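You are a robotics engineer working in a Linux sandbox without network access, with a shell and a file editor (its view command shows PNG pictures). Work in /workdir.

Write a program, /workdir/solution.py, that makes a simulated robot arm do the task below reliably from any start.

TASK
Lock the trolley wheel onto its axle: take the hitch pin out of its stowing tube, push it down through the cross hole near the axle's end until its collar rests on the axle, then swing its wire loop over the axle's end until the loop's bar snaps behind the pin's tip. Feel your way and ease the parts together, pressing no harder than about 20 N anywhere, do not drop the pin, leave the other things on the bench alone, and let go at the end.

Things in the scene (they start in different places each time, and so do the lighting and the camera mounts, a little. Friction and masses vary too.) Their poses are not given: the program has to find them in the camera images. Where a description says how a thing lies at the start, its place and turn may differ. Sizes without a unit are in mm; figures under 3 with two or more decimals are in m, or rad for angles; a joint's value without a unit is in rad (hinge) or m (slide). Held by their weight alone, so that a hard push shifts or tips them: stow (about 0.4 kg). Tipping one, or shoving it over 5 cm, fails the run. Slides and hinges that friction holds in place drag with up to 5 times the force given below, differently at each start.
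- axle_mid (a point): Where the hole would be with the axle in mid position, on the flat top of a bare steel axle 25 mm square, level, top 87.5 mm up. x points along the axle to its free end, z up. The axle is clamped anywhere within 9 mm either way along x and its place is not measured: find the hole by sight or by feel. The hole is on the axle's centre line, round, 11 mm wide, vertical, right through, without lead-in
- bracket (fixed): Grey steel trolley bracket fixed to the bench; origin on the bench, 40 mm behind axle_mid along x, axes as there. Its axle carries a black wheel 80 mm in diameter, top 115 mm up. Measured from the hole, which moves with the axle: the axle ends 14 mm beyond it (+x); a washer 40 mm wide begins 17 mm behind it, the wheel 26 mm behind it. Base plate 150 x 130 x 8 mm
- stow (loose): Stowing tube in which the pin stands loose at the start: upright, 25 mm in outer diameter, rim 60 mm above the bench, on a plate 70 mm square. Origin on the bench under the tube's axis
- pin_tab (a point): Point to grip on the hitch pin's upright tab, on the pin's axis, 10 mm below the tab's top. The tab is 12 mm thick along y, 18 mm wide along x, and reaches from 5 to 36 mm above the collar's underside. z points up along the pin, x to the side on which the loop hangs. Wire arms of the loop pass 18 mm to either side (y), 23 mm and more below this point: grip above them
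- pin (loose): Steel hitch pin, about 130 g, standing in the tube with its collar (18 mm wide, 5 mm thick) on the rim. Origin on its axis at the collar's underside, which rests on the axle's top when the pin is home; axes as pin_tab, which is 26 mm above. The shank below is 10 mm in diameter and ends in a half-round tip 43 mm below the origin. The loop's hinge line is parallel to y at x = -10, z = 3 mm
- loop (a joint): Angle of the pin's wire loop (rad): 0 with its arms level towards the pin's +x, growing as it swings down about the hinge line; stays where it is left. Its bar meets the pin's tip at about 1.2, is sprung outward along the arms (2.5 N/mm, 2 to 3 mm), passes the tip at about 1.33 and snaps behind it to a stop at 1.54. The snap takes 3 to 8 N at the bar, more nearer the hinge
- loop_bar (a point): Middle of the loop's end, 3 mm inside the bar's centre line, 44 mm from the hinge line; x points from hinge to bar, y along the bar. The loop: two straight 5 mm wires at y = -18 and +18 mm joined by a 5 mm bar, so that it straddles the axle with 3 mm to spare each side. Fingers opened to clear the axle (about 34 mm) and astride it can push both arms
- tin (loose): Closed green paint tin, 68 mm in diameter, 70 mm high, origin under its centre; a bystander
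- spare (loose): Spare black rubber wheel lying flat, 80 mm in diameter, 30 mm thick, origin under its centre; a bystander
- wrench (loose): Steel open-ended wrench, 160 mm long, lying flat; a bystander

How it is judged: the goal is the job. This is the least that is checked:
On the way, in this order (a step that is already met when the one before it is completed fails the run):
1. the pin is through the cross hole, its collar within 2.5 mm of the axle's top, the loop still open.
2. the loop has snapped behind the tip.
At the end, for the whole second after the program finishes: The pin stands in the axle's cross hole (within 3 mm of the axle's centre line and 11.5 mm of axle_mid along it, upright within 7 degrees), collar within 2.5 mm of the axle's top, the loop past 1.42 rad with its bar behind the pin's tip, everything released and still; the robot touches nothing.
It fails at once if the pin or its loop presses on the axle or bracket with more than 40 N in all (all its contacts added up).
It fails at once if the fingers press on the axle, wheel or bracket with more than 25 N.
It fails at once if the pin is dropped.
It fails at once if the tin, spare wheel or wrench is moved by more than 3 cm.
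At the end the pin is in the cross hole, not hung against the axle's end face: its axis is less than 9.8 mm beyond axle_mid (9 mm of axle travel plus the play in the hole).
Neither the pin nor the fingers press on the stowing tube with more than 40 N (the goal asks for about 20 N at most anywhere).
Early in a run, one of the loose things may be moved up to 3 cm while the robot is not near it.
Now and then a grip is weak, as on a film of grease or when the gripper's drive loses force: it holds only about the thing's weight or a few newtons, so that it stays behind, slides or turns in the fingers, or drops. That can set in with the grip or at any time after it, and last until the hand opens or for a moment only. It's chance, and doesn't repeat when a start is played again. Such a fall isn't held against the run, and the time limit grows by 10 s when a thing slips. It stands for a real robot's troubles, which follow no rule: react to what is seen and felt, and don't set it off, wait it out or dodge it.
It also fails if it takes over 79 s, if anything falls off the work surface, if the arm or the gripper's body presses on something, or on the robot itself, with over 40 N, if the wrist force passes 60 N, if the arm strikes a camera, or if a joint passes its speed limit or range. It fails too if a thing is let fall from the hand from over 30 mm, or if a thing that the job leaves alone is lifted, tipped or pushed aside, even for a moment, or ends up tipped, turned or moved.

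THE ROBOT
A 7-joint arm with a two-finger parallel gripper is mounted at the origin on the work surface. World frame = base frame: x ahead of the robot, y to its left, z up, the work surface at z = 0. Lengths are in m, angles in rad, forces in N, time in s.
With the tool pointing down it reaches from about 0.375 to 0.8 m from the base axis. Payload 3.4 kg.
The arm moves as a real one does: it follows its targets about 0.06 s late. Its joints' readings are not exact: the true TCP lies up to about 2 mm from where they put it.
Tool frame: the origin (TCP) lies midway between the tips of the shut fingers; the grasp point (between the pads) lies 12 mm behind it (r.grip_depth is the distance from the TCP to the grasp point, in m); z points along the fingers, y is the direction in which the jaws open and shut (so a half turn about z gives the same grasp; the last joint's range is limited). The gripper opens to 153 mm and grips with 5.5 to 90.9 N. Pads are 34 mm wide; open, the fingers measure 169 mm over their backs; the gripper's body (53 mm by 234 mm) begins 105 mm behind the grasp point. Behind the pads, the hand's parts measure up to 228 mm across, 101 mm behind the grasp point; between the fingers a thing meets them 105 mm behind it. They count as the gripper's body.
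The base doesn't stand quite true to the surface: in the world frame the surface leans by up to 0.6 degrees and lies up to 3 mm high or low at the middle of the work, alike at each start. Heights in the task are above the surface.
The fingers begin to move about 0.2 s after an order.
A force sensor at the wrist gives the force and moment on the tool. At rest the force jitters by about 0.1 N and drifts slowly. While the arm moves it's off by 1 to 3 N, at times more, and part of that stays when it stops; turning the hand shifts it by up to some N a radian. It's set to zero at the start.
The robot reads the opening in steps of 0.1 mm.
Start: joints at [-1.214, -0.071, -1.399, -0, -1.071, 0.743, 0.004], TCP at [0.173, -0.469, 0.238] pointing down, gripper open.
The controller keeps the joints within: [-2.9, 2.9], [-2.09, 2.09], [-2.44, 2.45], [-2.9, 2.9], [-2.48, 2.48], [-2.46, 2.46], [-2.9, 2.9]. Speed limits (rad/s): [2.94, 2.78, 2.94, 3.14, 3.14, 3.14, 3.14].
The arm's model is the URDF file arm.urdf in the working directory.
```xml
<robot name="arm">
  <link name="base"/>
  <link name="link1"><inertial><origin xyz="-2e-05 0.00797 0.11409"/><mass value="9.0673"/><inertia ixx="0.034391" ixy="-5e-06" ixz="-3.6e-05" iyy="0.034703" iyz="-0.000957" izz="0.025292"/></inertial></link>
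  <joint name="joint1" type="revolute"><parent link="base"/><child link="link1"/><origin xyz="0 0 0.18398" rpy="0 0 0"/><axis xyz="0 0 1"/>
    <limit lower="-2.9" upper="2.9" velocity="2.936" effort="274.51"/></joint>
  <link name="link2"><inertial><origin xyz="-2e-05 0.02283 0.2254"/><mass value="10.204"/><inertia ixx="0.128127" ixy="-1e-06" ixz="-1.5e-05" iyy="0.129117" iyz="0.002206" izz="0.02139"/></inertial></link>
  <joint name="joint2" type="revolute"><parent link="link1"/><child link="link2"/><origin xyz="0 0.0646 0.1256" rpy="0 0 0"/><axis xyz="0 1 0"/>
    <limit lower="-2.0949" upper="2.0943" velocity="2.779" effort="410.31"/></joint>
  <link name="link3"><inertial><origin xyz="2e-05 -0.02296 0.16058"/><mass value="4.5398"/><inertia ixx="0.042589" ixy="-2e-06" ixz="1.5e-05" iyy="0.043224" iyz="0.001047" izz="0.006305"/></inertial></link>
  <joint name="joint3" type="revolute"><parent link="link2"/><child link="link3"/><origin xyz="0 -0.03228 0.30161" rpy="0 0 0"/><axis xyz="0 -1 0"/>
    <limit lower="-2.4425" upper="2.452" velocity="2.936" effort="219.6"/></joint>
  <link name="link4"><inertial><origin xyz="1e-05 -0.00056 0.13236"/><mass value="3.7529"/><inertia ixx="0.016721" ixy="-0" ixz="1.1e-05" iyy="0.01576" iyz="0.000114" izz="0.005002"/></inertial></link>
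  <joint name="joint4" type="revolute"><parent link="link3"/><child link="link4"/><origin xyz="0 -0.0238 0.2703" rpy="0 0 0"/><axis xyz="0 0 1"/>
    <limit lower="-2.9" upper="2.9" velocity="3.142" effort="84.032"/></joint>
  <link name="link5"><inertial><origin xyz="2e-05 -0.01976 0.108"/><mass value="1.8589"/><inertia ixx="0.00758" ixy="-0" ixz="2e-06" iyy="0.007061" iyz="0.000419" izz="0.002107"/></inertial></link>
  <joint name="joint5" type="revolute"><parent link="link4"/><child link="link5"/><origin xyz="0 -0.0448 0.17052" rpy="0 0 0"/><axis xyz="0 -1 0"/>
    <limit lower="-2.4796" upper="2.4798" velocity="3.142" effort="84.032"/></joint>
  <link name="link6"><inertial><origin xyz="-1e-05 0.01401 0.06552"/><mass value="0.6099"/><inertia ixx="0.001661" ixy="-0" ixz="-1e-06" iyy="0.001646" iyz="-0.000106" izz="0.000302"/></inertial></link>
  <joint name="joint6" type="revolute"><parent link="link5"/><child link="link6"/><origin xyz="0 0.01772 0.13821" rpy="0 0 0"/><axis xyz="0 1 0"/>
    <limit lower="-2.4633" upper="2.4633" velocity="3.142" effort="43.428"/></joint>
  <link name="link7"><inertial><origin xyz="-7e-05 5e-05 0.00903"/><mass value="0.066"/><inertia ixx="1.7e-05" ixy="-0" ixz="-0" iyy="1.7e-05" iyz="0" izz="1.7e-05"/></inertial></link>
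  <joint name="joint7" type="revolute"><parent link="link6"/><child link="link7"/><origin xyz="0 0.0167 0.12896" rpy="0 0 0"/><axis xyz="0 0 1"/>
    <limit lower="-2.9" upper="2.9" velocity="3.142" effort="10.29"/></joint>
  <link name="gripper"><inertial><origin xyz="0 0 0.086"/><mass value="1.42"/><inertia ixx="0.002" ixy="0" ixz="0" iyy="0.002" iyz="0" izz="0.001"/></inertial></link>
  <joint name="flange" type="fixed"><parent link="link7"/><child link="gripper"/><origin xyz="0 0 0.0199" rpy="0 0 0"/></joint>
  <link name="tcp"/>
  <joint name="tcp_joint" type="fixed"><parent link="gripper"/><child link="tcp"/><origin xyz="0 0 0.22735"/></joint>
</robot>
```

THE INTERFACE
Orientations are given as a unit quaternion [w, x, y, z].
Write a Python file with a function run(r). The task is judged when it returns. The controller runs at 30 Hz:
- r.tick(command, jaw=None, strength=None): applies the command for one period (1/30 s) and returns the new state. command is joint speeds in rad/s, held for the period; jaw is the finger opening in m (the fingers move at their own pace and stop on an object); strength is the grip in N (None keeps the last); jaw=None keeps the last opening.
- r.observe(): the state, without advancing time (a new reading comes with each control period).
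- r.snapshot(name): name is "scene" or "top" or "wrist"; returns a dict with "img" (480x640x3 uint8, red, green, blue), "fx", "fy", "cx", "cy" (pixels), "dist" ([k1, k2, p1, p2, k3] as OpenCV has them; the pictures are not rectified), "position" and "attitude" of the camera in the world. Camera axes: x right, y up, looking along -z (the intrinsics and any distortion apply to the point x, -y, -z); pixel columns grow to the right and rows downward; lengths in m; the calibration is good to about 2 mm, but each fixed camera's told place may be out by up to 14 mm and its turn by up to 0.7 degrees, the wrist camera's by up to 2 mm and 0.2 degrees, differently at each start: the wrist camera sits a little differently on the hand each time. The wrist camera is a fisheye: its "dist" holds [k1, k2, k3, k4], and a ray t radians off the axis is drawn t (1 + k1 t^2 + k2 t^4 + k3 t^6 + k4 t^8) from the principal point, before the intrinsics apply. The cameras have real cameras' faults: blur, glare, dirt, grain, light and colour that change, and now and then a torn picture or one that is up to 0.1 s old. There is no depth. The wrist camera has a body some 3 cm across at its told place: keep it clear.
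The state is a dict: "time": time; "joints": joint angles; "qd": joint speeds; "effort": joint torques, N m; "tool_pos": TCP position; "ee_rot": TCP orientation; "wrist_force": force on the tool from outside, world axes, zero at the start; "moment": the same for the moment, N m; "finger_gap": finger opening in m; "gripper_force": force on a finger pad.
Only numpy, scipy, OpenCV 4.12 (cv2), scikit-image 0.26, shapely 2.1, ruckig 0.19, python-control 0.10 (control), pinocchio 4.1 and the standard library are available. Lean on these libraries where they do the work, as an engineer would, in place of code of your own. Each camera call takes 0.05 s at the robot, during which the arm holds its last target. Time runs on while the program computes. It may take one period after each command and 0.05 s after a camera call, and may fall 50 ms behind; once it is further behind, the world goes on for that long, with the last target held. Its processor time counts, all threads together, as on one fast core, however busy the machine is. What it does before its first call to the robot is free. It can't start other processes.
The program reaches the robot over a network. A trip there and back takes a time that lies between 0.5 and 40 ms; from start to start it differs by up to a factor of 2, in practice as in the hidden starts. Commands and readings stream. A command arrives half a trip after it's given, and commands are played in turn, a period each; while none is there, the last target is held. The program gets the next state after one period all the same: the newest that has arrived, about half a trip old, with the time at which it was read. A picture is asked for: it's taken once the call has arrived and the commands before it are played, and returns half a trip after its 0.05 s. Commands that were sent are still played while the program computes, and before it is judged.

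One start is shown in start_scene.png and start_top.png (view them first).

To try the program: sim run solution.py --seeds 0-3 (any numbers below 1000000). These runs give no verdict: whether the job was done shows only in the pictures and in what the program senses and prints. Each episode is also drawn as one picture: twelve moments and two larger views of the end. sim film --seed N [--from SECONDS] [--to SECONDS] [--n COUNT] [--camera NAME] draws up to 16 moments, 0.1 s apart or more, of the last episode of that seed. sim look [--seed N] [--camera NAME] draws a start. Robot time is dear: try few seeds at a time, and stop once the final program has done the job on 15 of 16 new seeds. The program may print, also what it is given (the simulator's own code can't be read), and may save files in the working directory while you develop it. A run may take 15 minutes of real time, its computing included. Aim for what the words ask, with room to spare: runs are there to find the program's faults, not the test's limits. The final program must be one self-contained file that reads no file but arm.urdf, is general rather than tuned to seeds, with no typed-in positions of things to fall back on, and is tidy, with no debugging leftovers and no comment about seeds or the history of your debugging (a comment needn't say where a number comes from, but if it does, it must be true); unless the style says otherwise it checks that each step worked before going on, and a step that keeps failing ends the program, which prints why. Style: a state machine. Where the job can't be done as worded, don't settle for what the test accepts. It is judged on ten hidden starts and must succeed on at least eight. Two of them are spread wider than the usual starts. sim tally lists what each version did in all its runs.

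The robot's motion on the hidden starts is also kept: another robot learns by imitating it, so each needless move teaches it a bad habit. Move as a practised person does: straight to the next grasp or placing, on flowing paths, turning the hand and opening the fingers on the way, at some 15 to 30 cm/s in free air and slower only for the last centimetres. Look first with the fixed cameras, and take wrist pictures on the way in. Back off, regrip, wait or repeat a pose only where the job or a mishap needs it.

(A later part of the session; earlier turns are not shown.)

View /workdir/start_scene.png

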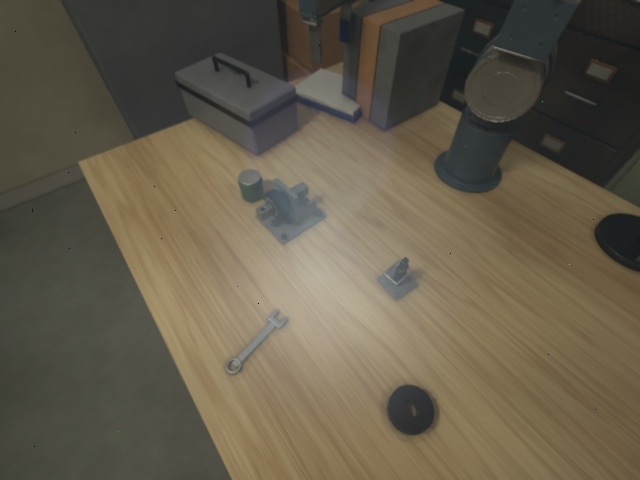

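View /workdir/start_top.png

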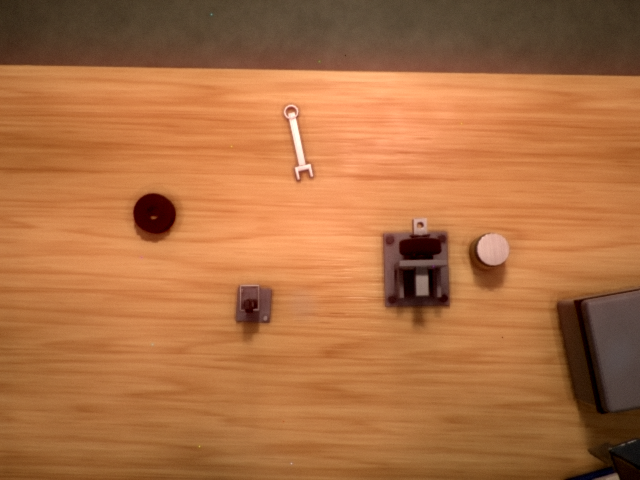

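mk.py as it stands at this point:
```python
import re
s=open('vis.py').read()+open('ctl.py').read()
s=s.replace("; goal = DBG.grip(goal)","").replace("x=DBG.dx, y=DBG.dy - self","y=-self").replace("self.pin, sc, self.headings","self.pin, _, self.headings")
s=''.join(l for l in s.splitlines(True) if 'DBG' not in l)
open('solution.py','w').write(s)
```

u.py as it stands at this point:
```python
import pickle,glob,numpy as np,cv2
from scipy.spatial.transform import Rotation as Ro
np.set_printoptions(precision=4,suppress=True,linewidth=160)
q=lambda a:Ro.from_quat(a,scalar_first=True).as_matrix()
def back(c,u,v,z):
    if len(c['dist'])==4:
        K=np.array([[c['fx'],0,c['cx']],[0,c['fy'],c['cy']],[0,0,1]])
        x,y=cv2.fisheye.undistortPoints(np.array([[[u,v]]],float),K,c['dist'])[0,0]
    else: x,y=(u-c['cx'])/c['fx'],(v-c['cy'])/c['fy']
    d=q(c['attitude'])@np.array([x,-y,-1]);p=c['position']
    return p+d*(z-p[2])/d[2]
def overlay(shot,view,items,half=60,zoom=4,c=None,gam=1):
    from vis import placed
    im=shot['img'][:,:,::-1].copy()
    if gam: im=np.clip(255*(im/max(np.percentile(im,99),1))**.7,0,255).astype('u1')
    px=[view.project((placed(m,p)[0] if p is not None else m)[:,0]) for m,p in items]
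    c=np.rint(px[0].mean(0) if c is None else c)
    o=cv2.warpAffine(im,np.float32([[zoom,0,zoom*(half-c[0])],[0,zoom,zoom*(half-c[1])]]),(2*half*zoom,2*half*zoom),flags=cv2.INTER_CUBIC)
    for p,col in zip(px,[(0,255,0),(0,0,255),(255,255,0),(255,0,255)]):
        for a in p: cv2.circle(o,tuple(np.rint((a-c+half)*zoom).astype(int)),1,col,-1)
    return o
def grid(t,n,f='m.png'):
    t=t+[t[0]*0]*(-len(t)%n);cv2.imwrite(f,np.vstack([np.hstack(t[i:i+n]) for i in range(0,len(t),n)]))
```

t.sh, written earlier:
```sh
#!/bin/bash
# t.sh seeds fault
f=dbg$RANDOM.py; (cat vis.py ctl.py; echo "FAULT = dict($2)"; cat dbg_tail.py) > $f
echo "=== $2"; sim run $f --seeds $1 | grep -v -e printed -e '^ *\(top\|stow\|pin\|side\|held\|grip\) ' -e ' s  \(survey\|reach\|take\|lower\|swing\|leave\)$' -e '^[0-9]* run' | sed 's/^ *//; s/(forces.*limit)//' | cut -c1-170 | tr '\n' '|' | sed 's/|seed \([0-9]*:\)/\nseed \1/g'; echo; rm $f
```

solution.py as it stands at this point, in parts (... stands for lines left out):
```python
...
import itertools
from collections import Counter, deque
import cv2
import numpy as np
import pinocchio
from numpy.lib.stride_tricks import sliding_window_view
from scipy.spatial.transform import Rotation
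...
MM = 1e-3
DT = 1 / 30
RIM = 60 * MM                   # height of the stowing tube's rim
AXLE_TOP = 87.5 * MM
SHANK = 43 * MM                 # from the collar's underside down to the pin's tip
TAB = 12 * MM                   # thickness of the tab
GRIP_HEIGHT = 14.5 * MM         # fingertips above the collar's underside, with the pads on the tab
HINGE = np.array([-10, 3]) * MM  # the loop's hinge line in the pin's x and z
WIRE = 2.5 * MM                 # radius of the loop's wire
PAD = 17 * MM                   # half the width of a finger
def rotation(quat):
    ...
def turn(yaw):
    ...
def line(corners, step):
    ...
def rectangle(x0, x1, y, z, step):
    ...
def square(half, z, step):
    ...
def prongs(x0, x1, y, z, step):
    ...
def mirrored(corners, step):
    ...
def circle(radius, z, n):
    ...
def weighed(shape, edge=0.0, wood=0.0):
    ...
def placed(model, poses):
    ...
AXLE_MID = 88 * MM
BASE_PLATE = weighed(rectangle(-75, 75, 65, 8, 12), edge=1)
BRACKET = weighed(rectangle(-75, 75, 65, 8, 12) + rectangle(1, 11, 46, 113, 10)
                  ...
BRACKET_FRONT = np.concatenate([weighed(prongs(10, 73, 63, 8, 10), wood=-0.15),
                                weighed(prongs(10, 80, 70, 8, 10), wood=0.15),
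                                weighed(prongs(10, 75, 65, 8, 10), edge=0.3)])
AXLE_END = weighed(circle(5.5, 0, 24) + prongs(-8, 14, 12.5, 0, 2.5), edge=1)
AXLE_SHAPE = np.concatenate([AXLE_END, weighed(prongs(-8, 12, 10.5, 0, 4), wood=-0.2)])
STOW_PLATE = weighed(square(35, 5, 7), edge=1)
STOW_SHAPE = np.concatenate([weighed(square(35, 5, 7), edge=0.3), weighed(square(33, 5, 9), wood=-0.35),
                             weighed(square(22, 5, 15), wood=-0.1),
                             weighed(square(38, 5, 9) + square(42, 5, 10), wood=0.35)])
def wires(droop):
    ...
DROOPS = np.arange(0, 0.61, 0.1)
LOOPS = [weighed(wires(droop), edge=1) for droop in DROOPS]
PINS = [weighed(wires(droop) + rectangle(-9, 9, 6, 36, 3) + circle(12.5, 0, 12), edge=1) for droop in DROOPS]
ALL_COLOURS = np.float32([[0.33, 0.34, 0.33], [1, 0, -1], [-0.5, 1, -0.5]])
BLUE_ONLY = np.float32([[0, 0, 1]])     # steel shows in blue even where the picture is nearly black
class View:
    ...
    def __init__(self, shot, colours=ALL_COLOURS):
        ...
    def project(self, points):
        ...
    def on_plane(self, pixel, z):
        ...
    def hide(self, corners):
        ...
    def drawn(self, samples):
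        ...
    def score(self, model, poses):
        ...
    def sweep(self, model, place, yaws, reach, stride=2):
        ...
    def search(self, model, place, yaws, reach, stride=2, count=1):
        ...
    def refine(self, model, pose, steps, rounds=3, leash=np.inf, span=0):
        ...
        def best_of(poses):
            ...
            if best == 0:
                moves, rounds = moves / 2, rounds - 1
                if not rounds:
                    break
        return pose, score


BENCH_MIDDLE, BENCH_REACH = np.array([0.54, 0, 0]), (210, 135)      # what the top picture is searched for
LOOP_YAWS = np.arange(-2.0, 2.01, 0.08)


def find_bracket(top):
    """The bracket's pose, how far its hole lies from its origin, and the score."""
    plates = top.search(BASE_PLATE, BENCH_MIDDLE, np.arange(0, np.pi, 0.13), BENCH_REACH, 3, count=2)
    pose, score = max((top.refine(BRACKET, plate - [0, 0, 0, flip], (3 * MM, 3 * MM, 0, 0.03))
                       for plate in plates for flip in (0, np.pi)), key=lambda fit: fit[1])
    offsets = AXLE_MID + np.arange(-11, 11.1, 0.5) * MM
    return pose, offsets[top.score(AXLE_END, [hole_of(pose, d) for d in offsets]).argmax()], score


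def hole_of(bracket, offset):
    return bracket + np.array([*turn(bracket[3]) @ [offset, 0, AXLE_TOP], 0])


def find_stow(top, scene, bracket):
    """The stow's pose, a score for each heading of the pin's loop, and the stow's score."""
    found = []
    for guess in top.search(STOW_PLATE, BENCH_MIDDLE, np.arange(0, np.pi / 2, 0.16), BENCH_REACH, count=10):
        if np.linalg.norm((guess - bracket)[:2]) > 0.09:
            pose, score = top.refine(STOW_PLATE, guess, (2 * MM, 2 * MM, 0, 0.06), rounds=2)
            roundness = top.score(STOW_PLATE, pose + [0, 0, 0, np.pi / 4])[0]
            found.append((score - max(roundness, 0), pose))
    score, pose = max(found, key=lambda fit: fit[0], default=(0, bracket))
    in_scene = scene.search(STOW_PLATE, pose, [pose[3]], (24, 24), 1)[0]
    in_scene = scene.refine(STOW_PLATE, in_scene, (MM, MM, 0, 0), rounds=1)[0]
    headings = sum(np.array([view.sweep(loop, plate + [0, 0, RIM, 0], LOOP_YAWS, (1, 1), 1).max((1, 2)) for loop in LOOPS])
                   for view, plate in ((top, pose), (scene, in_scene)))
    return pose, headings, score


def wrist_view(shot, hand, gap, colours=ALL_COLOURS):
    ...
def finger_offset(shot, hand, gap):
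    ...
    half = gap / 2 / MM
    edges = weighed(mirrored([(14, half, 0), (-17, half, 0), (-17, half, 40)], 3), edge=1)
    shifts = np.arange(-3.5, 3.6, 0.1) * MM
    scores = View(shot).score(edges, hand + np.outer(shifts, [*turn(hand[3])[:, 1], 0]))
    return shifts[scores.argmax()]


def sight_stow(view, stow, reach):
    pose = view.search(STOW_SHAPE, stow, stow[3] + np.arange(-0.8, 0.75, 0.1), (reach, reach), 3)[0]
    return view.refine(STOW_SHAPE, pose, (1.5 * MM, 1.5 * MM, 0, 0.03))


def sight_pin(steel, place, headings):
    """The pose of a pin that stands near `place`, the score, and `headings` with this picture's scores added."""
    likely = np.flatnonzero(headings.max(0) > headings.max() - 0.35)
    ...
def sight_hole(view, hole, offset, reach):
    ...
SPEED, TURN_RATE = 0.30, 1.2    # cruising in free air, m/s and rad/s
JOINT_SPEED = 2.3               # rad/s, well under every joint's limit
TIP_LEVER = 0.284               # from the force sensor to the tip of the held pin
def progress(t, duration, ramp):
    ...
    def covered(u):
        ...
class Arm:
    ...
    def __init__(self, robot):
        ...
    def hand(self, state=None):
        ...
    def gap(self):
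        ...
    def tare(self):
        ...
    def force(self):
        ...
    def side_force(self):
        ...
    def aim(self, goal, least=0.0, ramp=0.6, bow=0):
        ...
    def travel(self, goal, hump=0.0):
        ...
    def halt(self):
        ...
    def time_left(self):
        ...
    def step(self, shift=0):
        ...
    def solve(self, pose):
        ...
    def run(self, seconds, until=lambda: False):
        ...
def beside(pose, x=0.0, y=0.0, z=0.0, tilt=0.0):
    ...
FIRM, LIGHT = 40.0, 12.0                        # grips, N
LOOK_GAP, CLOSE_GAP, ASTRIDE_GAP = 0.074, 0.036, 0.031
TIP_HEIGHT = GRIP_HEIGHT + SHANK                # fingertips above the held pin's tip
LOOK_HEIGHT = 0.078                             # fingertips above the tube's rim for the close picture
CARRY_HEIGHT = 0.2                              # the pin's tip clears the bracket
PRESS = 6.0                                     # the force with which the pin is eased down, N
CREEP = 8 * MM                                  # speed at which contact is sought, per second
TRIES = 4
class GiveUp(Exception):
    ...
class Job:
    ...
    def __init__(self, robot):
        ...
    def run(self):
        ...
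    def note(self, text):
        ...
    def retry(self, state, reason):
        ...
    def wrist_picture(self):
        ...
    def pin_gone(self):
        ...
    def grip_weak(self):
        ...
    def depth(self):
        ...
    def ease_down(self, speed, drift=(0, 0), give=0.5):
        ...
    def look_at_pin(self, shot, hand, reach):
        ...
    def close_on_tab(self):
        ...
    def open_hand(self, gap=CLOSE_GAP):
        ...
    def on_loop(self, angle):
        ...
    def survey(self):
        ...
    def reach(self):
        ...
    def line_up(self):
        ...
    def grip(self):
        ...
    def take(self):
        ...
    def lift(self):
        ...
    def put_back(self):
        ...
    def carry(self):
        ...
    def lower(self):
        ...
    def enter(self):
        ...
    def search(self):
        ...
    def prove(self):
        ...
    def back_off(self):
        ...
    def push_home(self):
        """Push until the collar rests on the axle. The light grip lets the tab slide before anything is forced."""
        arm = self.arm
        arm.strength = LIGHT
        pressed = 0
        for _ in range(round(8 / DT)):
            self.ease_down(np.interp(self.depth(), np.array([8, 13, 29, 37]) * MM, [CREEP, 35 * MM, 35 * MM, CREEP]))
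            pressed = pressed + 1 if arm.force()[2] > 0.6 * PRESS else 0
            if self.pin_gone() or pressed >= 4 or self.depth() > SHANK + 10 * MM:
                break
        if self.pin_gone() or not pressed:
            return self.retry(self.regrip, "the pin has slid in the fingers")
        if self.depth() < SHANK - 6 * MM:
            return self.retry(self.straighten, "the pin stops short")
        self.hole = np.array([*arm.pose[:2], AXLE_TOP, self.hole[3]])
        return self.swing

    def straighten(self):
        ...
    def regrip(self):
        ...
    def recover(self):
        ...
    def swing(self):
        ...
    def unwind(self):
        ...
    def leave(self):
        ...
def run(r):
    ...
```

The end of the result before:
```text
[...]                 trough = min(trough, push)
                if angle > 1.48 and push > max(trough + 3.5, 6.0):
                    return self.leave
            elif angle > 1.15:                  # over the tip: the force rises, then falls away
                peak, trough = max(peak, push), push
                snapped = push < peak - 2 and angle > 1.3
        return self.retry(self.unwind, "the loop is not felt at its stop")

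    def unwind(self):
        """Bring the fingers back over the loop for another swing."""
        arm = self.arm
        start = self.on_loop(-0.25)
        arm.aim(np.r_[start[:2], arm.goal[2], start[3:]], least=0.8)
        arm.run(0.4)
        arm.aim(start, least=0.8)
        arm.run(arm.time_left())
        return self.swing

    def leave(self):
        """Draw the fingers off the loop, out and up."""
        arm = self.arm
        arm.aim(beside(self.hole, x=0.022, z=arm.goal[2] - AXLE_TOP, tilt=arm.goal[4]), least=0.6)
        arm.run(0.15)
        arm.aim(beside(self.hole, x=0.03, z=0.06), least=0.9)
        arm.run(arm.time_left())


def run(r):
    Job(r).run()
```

```bash
cd /workdir; python - <<'E'
s=open('vis.py').read()
def rep(a,b):
    global s
    assert s.count(a)==1,a
    s=s.replace(a,b)
rep('''    headings = sum(np.array([view.sweep(loop, plate + [0, 0, RIM, 0], LOOP_YAWS, (1, 1), 1).max((1, 2)) for loop in LOOPS])
                   for view, plate in ((top, pose), (scene, in_scene)))
''','''    headings = np.sum([[view.sweep(loop, plate + [0, 0, RIM, 0], LOOP_YAWS, (1, 1), 1).max((1, 2)) for loop in LOOPS]
                       for view, plate in ((top, pose), (scene, in_scene))], axis=0)
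''')
rep("      # what the top picture is searched for","      # the searched part of the top picture, pixels")
rep("a score for each heading of the pin's loop,","a score for each droop and heading of the pin's loop,")
rep('''def hole_of(bracket, offset):
    return bracket + np.array([*turn(bracket[3]) @ [offset, 0, AXLE_TOP], 0])


''','')
rep("def find_bracket(top):",'''def hole_of(bracket, offset):
    return bracket + np.array([*turn(bracket[3]) @ [offset, 0, AXLE_TOP], 0])


def find_bracket(top):''')
rep("def sight_stow(view, stow, reach):\n",'def sight_stow(view, stow, reach):\n    """The stow\'s pose and score, from its plate\'s outline against the wood."""\n')
open('vis.py','w').write(s)
s=open('ctl.py').read()
rep("Push until the collar rests on the axle. The light grip lets the tab slide before anything is forced.","Push until the collar rests on the axle, gripping lightly so that the pin can align itself.")
open('ctl.py','w').write(s)
E
python mk.py; sim run solution.py --seeds 1000-1015 > log.txt; grep -v -e printed -e ' s  \(survey\|reach\|line_up\|grip\|take\|lift\|carry\|lower\|enter\|push_home\|swing\|leave\)$' log.txt | sed 's/^ *//; s/(forces.*limit)//' | tr '\n' '|' | sed 's/|seed/\nseed/g'
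```

```text
seed 1000: ran (19.87 s)|peaks : {'wrist_N': 10.34, 'joint_speed': 0.28}|6.7 s  the hole is not where it was expected|11.1 s  prove|18.6 s  done: the loop has snapped behind the pin's tip
seed 1001: ran (17.58 s)|peaks : {'wrist_N': 6.89, 'joint_speed': 0.39}|16.3 s  done: the loop has snapped behind the pin's tip
seed 1002: ran (19.38 s)|peaks : {'wrist_N': 9.76, 'joint_speed': 0.37}|4.5 s  the grip has lost its force|4.5 s  put_back|18.1 s  done: the loop has snapped behind the pin's tip
seed 1003: ran (16.85 s)|peaks : {'wrist_N': 9.51, 'joint_speed': 0.27}|15.6 s  done: the loop has snapped behind the pin's tip
seed 1004: ran (16.92 s)|peaks : {'wrist_N': 8.76, 'joint_speed': 0.26}|15.6 s  done: the loop has snapped behind the pin's tip
seed 1005: ran (17.32 s)|peaks : {'wrist_N': 10.15, 'joint_speed': 0.28}|16.0 s  done: the loop has snapped behind the pin's tip
seed 1006: ran (17.8 s, 0.05 s of it while the program computed)|peaks : {'wrist_N': 9.66, 'joint_speed': 0.29}|16.5 s  done: the loop has snapped behind the pin's tip
seed 1007: ran (18.95 s, 0.07 s of it while the program computed)|peaks : {'wrist_N': 8.0, 'joint_speed': 0.32}|17.6 s  done: the loop has snapped behind the pin's tip
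seed 1008: ran (18.43 s, 0.05 s of it while the program computed)|peaks : {'wrist_N': 8.68, 'joint_speed': 0.55}|17.1 s  done: the loop has snapped behind the pin's tip
seed 1009: ran (16.75 s)|peaks : {'wrist_N': 10.58, 'joint_speed': 0.35}|15.4 s  done: the loop has snapped behind the pin's tip
seed 1010: ran (17.95 s)|peaks : {'wrist_N': 8.16, 'joint_speed': 0.54}|16.6 s  done: the loop has snapped behind the pin's tip
seed 1011: ran (18.27 s)|peaks : {'wrist_N': 9.42, 'joint_speed': 0.28}|3.1 s  the pin is not where it was last seen|17.0 s  done: the loop has snapped behind the pin's tip
seed 1012: ran (16.88 s)|peaks : {'wrist_N': 9.81, 'joint_speed': 0.27}|15.6 s  done: the loop has snapped behind the pin's tip
seed 1013: ran (17.12 s)|peaks : {'wrist_N': 10.84, 'joint_speed': 0.27}|15.8 s  done: the loop has snapped behind the pin's tip
seed 1014: ran (18.13 s, 0.08 s of it while the program computed)|peaks : {'wrist_N': 9.55, 'joint_speed': 0.31}|16.8 s  done: the loop has snapped behind the pin's tip
seed 1015: ran (19.0 s, 0.05 s of it while the program computed)|peaks : {'wrist_N': 8.65, 'joint_speed': 0.3}|17.7 s  done: the loop has snapped behind the pin's tip
seed 1000 drawn, picture: /workdir/pics/film_83_1000.png
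seed 1001 drawn, picture: /workdir/pics/film_83_1001.png
seed 1002 drawn, picture: /workdir/pics/film_83_1002.png
seed 1003 drawn, picture: /workdir/pics/film_83_1003.png
seed 1004 drawn, picture: /workdir/pics/film_83_1004.png
seed 1005 drawn, picture: /workdir/pics/film_83_1005.png
seed 1006 drawn, picture: /workdir/pics/film_83_1006.png
seed 1007 drawn, picture: /workdir/pics/film_83_1007.png
seed 1008 drawn, picture: /workdir/pics/film_83_1008.png
seed 1009 drawn, picture: /workdir/pics/film_83_1009.png
seed 1010 drawn, picture: /workdir/pics/film_83_1010.png
seed 1011 drawn, picture: /workdir/pics/film_83_1011.png
seed 1012 drawn, picture: /workdir/pics/film_83_1012.png
seed 1013 drawn, picture: /workdir/pics/film_83_1013.png
seed 1014 drawn, picture: /workdir/pics/film_83_1014.png
seed 1015 drawn, picture: /workdir/pics/film_83_1015.png|16 run|
```

```bash
cd /workdir; python -c "
from u import *
I=[cv2.imread(f'pics/film_83_{s}.png') for s in range(1000,1016)]
grid([cv2.resize(i[880:1020,220:400],None,fx=2.6,fy=2.6,interpolation=cv2.INTER_CUBIC) for i in I],4)
grid([cv2.resize(np.hstack([i[0:225,0:300],i[450:675,900:1200],cv2.absdiff(i[0:225,0:300],i[450:675,900:1200])*2]),None,fx=1,fy=1) for i in I],2,'m2.png')"
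```

View /workdir/m.png

View /workdir/m2.png

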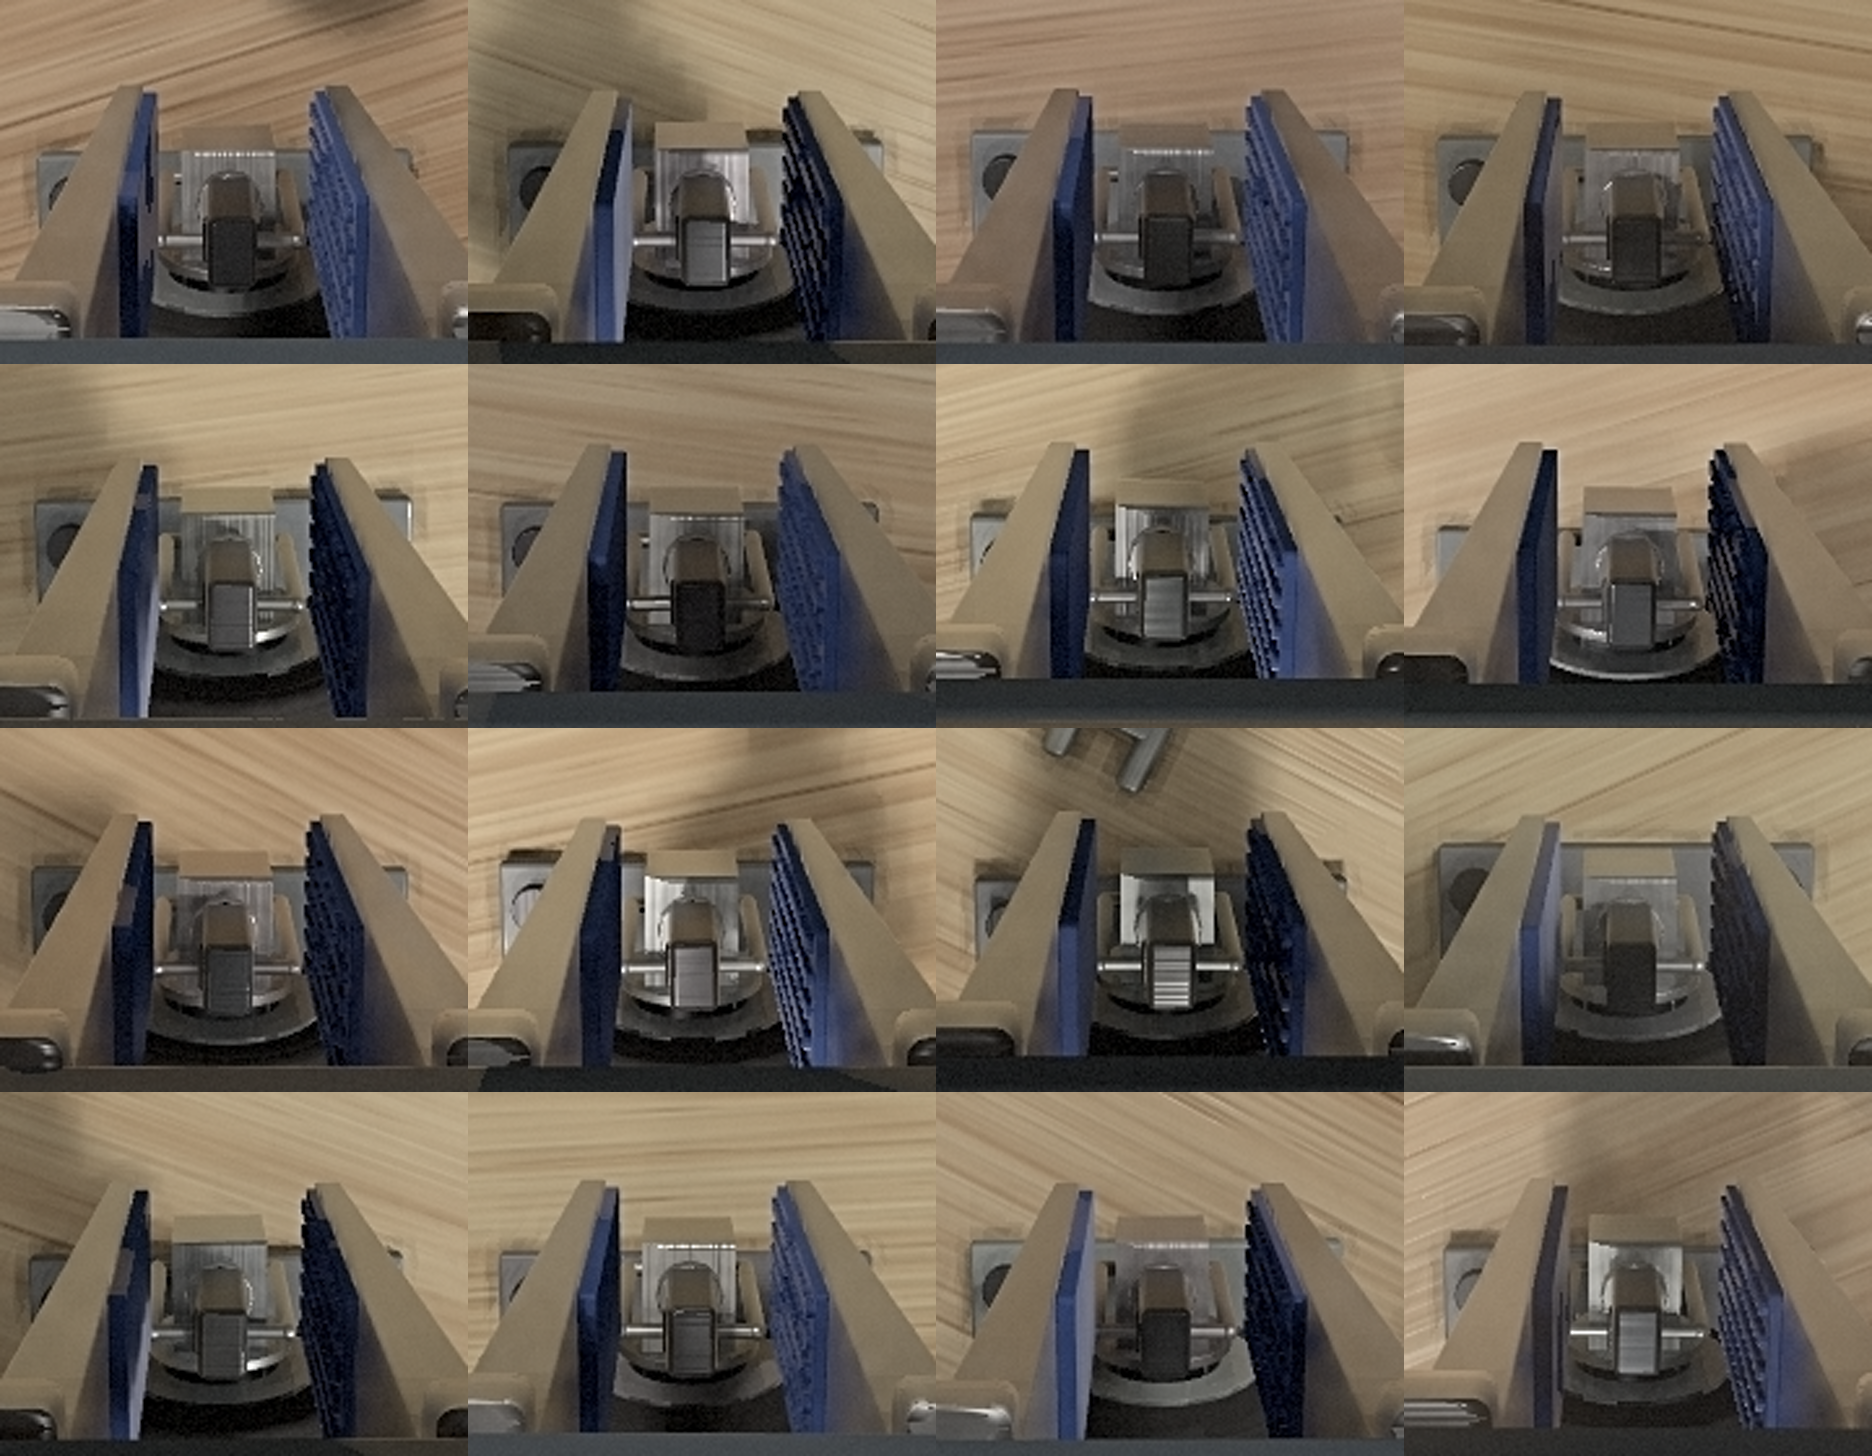

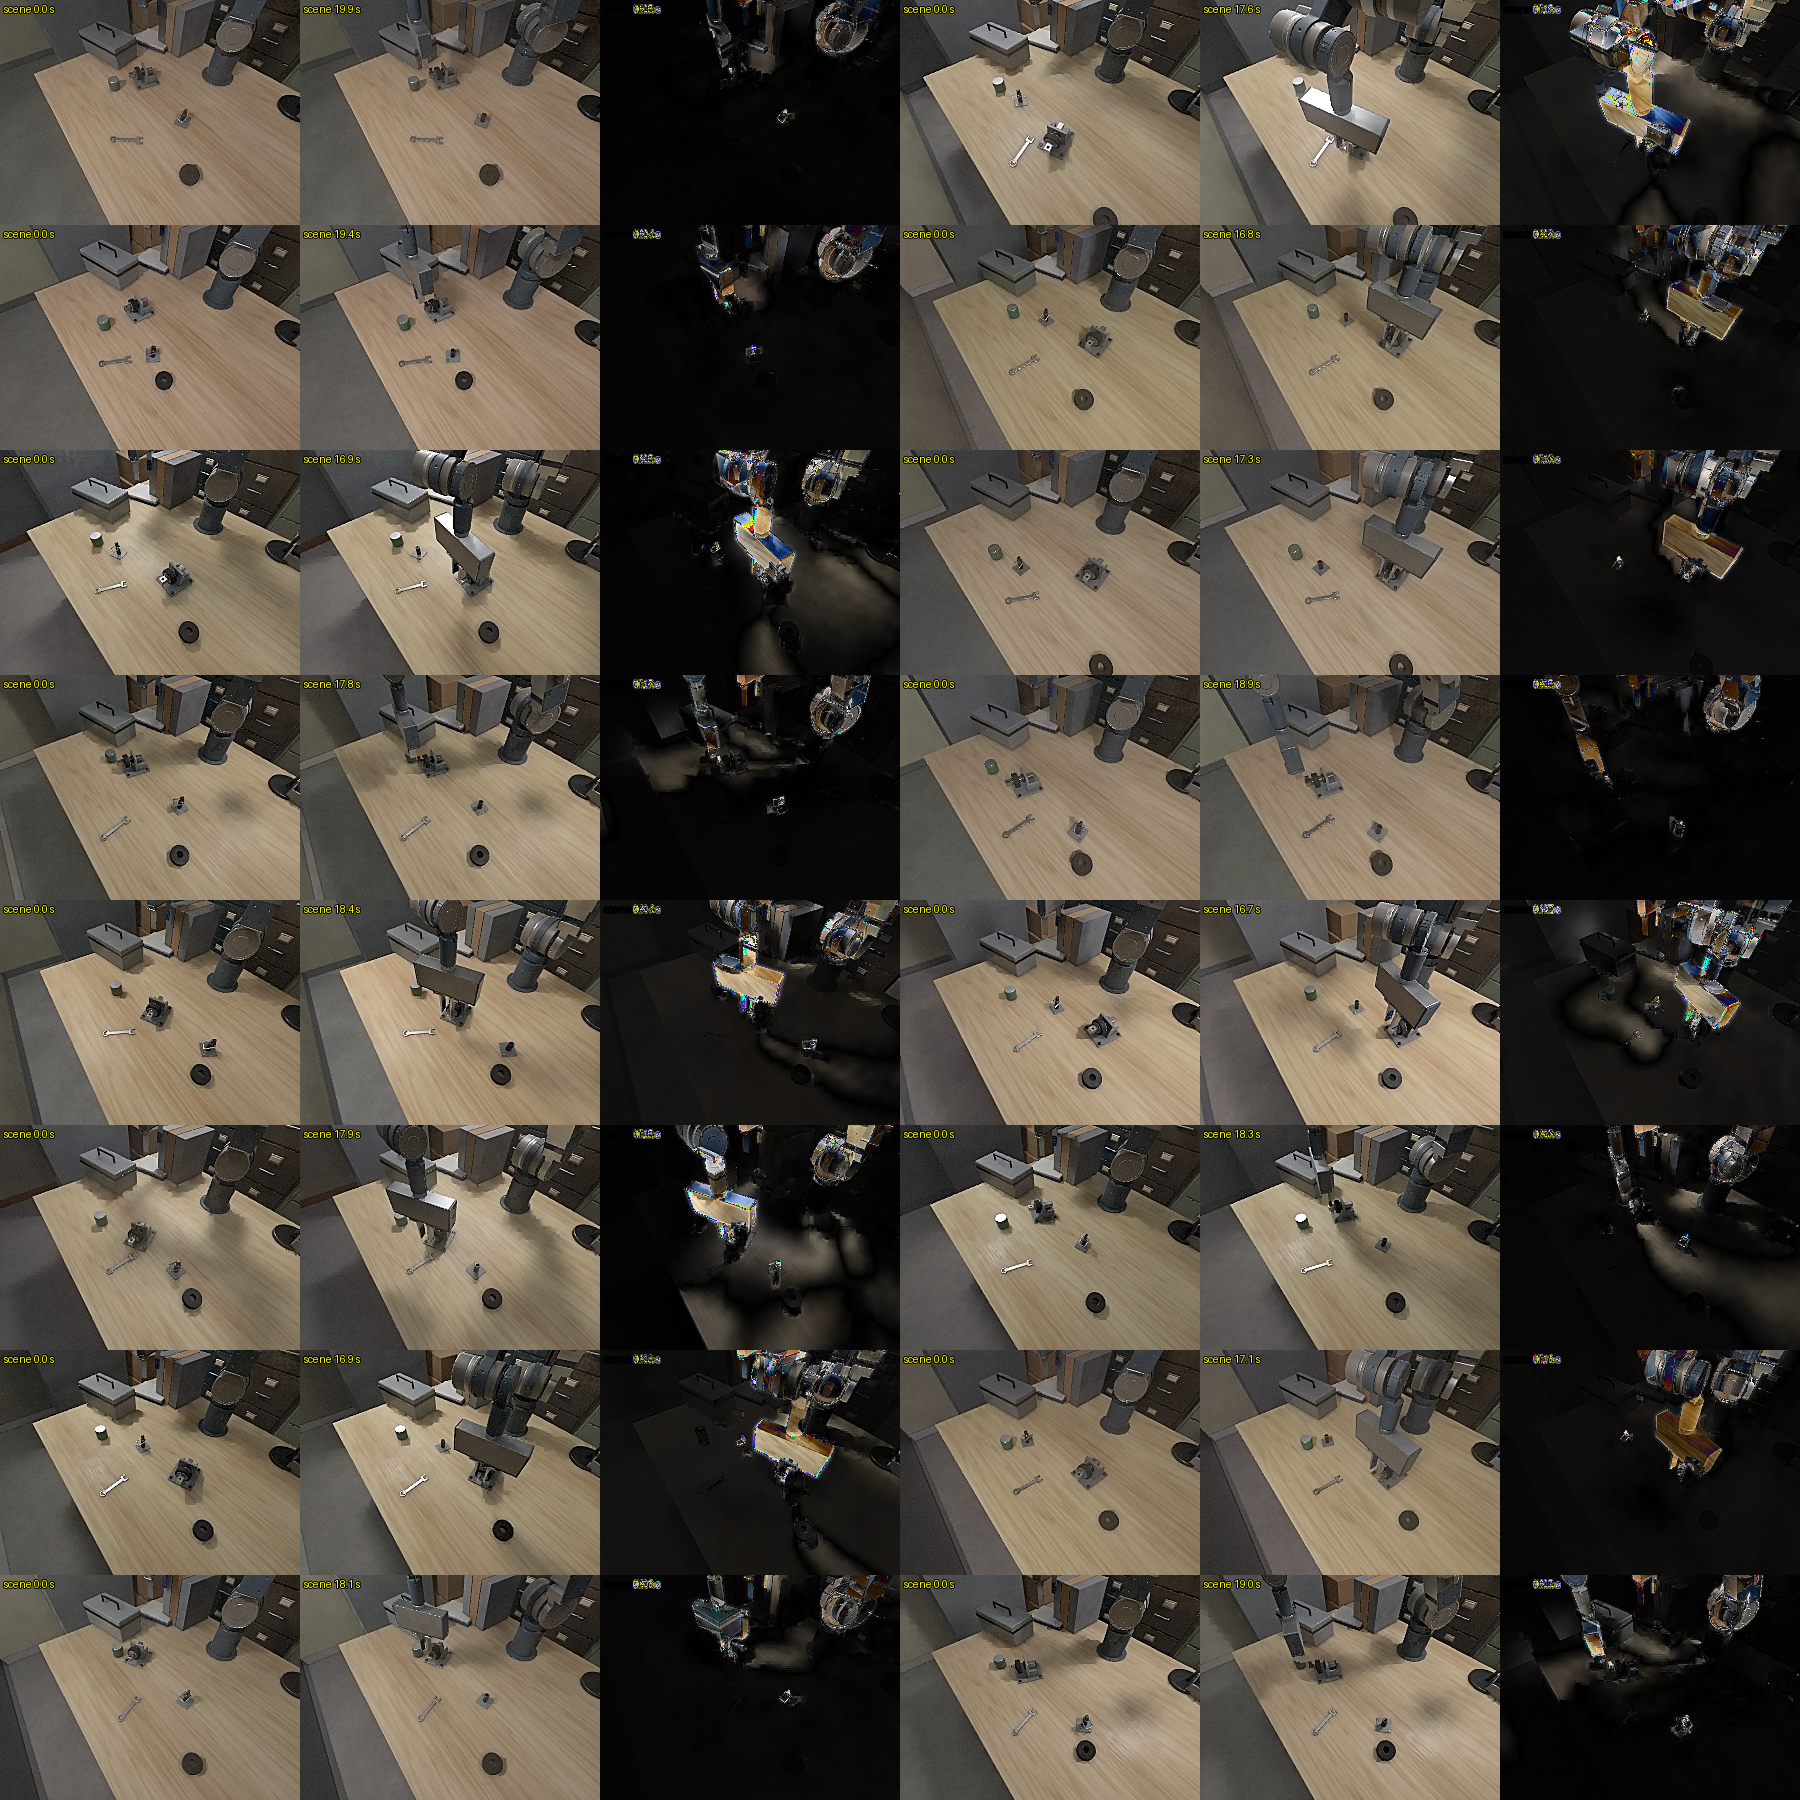

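```bash
cd /workdir; mkdir -p dev; mv a.py p0.py p1.py u.py vis.py ctl.py rest.py dbg*.py mk.py show.py plot.py t.sh models.txt log.txt m.png m2.png data dev/ ; python - <<'E'
import ast,re
s=open('solution.py').read();t=ast.parse(s)
names=[n.name for n in ast.walk(t) if isinstance(n,(ast.FunctionDef,ast.ClassDef))]+[x.id for n in t.body if isinstance(n,ast.Assign) for x in ast.walk(n.targets[0]) if isinstance(x,ast.Name)]
print('unused:',[n for n in names if len(re.findall(r'\b'+n+r'\b',s))<2],len(s.splitlines()),'lines')
E
grep -n -i -e dbg -e seed -e pickle -e 'open(' solution.py; sim tally solution.py; sim tally | tail -30
```

```text
unused: [] 796 lines
versions 1-10: 56 runs
version 11, dbg25507.py: 1 runs, on seeds 9; peak wrist force 10 N, highest fall 0 mm, largest shift of a thing to be left alone 3 mm
version 12, dbg11426.py: 1 runs, on seeds 5; peak wrist force 9 N, highest fall 0 mm, largest shift of a thing to be left alone 1 mm
version 13, dbg27760.py: 1 runs, on seeds 22; peak wrist force 14 N, highest fall 0 mm, largest shift of a thing to be left alone 0 mm
version 14, dbg19519.py: 1 runs, on seeds 10; peak wrist force 31 N, highest fall 0 mm, largest shift of a thing to be left alone 0 mm
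version 15, dbg27924.py: 1 runs, on seeds 13; peak wrist force 11 N, highest fall 21 mm, largest shift of a thing to be left alone 1 mm
version 16, dbg10387.py: 1 runs, on seeds 8; peak wrist force 14 N, highest fall 0 mm, largest shift of a thing to be left alone 0 mm
version 17, dbg3611.py: 1 runs, on seeds 19; peak wrist force 16 N, highest fall 0 mm, largest shift of a thing to be left alone 0 mm
version 18, dbg4358.py: 1 runs, on seeds 10; peak wrist force 21 N, highest fall 0 mm, largest shift of a thing to be left alone 0 mm
version 19, dbg14815.py: 1 runs, on seeds 20; peak wrist force 9 N, highest fall 0 mm, largest shift of a thing to be left alone 2 mm
version 20, dbg10392.py: 1 runs, on seeds 18; peak wrist force 4 N, highest fall 25 mm, largest shift of a thing to be left alone 1 mm
version 21, dbg26647.py: 1 runs, on seeds 21; peak wrist force 18 N, highest fall 0 mm, largest shift of a thing to be left alone 3 mm
version 22, solution.py as it stands: 16 runs, on seeds 1000-1015; peak wrist force 11 N, highest fall 0 mm, largest shift of a thing to be left alone 2 mm
versions 1-10: 56 runs
version 11, dbg25507.py: 1 runs, on seeds 9; peak wrist force 10 N, highest fall 0 mm, largest shift of a thing to be left alone 3 mm
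version 12, dbg11426.py: 1 runs, on seeds 5; peak wrist force 9 N, highest fall 0 mm, largest shift of a thing to be left alone 1 mm
version 13, dbg27760.py: 1 runs, on seeds 22; peak wrist force 14 N, highest fall 0 mm, largest shift of a thing to be left alone 0 mm
version 14, dbg19519.py: 1 runs, on seeds 10; peak wrist force 31 N, highest fall 0 mm, largest shift of a thing to be left alone 0 mm
version 15, dbg27924.py: 1 runs, on seeds 13; peak wrist force 11 N, highest fall 21 mm, largest shift of a thing to be left alone 1 mm
version 16, dbg10387.py: 1 runs, on seeds 8; peak wrist force 14 N, highest fall 0 mm, largest shift of a thing to be left alone 0 mm
version 17, dbg3611.py: 1 runs, on seeds 19; peak wrist force 16 N, highest fall 0 mm, largest shift of a thing to be left alone 0 mm
version 18, dbg4358.py: 1 runs, on seeds 10; peak wrist force 21 N, highest fall 0 mm, largest shift of a thing to be left alone 0 mm
version 19, dbg14815.py: 1 runs, on seeds 20; peak wrist force 9 N, highest fall 0 mm, largest shift of a thing to be left alone 2 mm
version 20, dbg10392.py: 1 runs, on seeds 18; peak wrist force 4 N, highest fall 25 mm, largest shift of a thing to be left alone 1 mm
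version 21, dbg26647.py: 1 runs, on seeds 21; peak wrist force 18 N, highest fall 0 mm, largest shift of a thing to be left alone 3 mm
version 22, solution.py as it stands: 16 runs, on seeds 1000-1015; peak wrist force 11 N, highest fall 0 mm, largest shift of a thing to be left alone 2 mm
```

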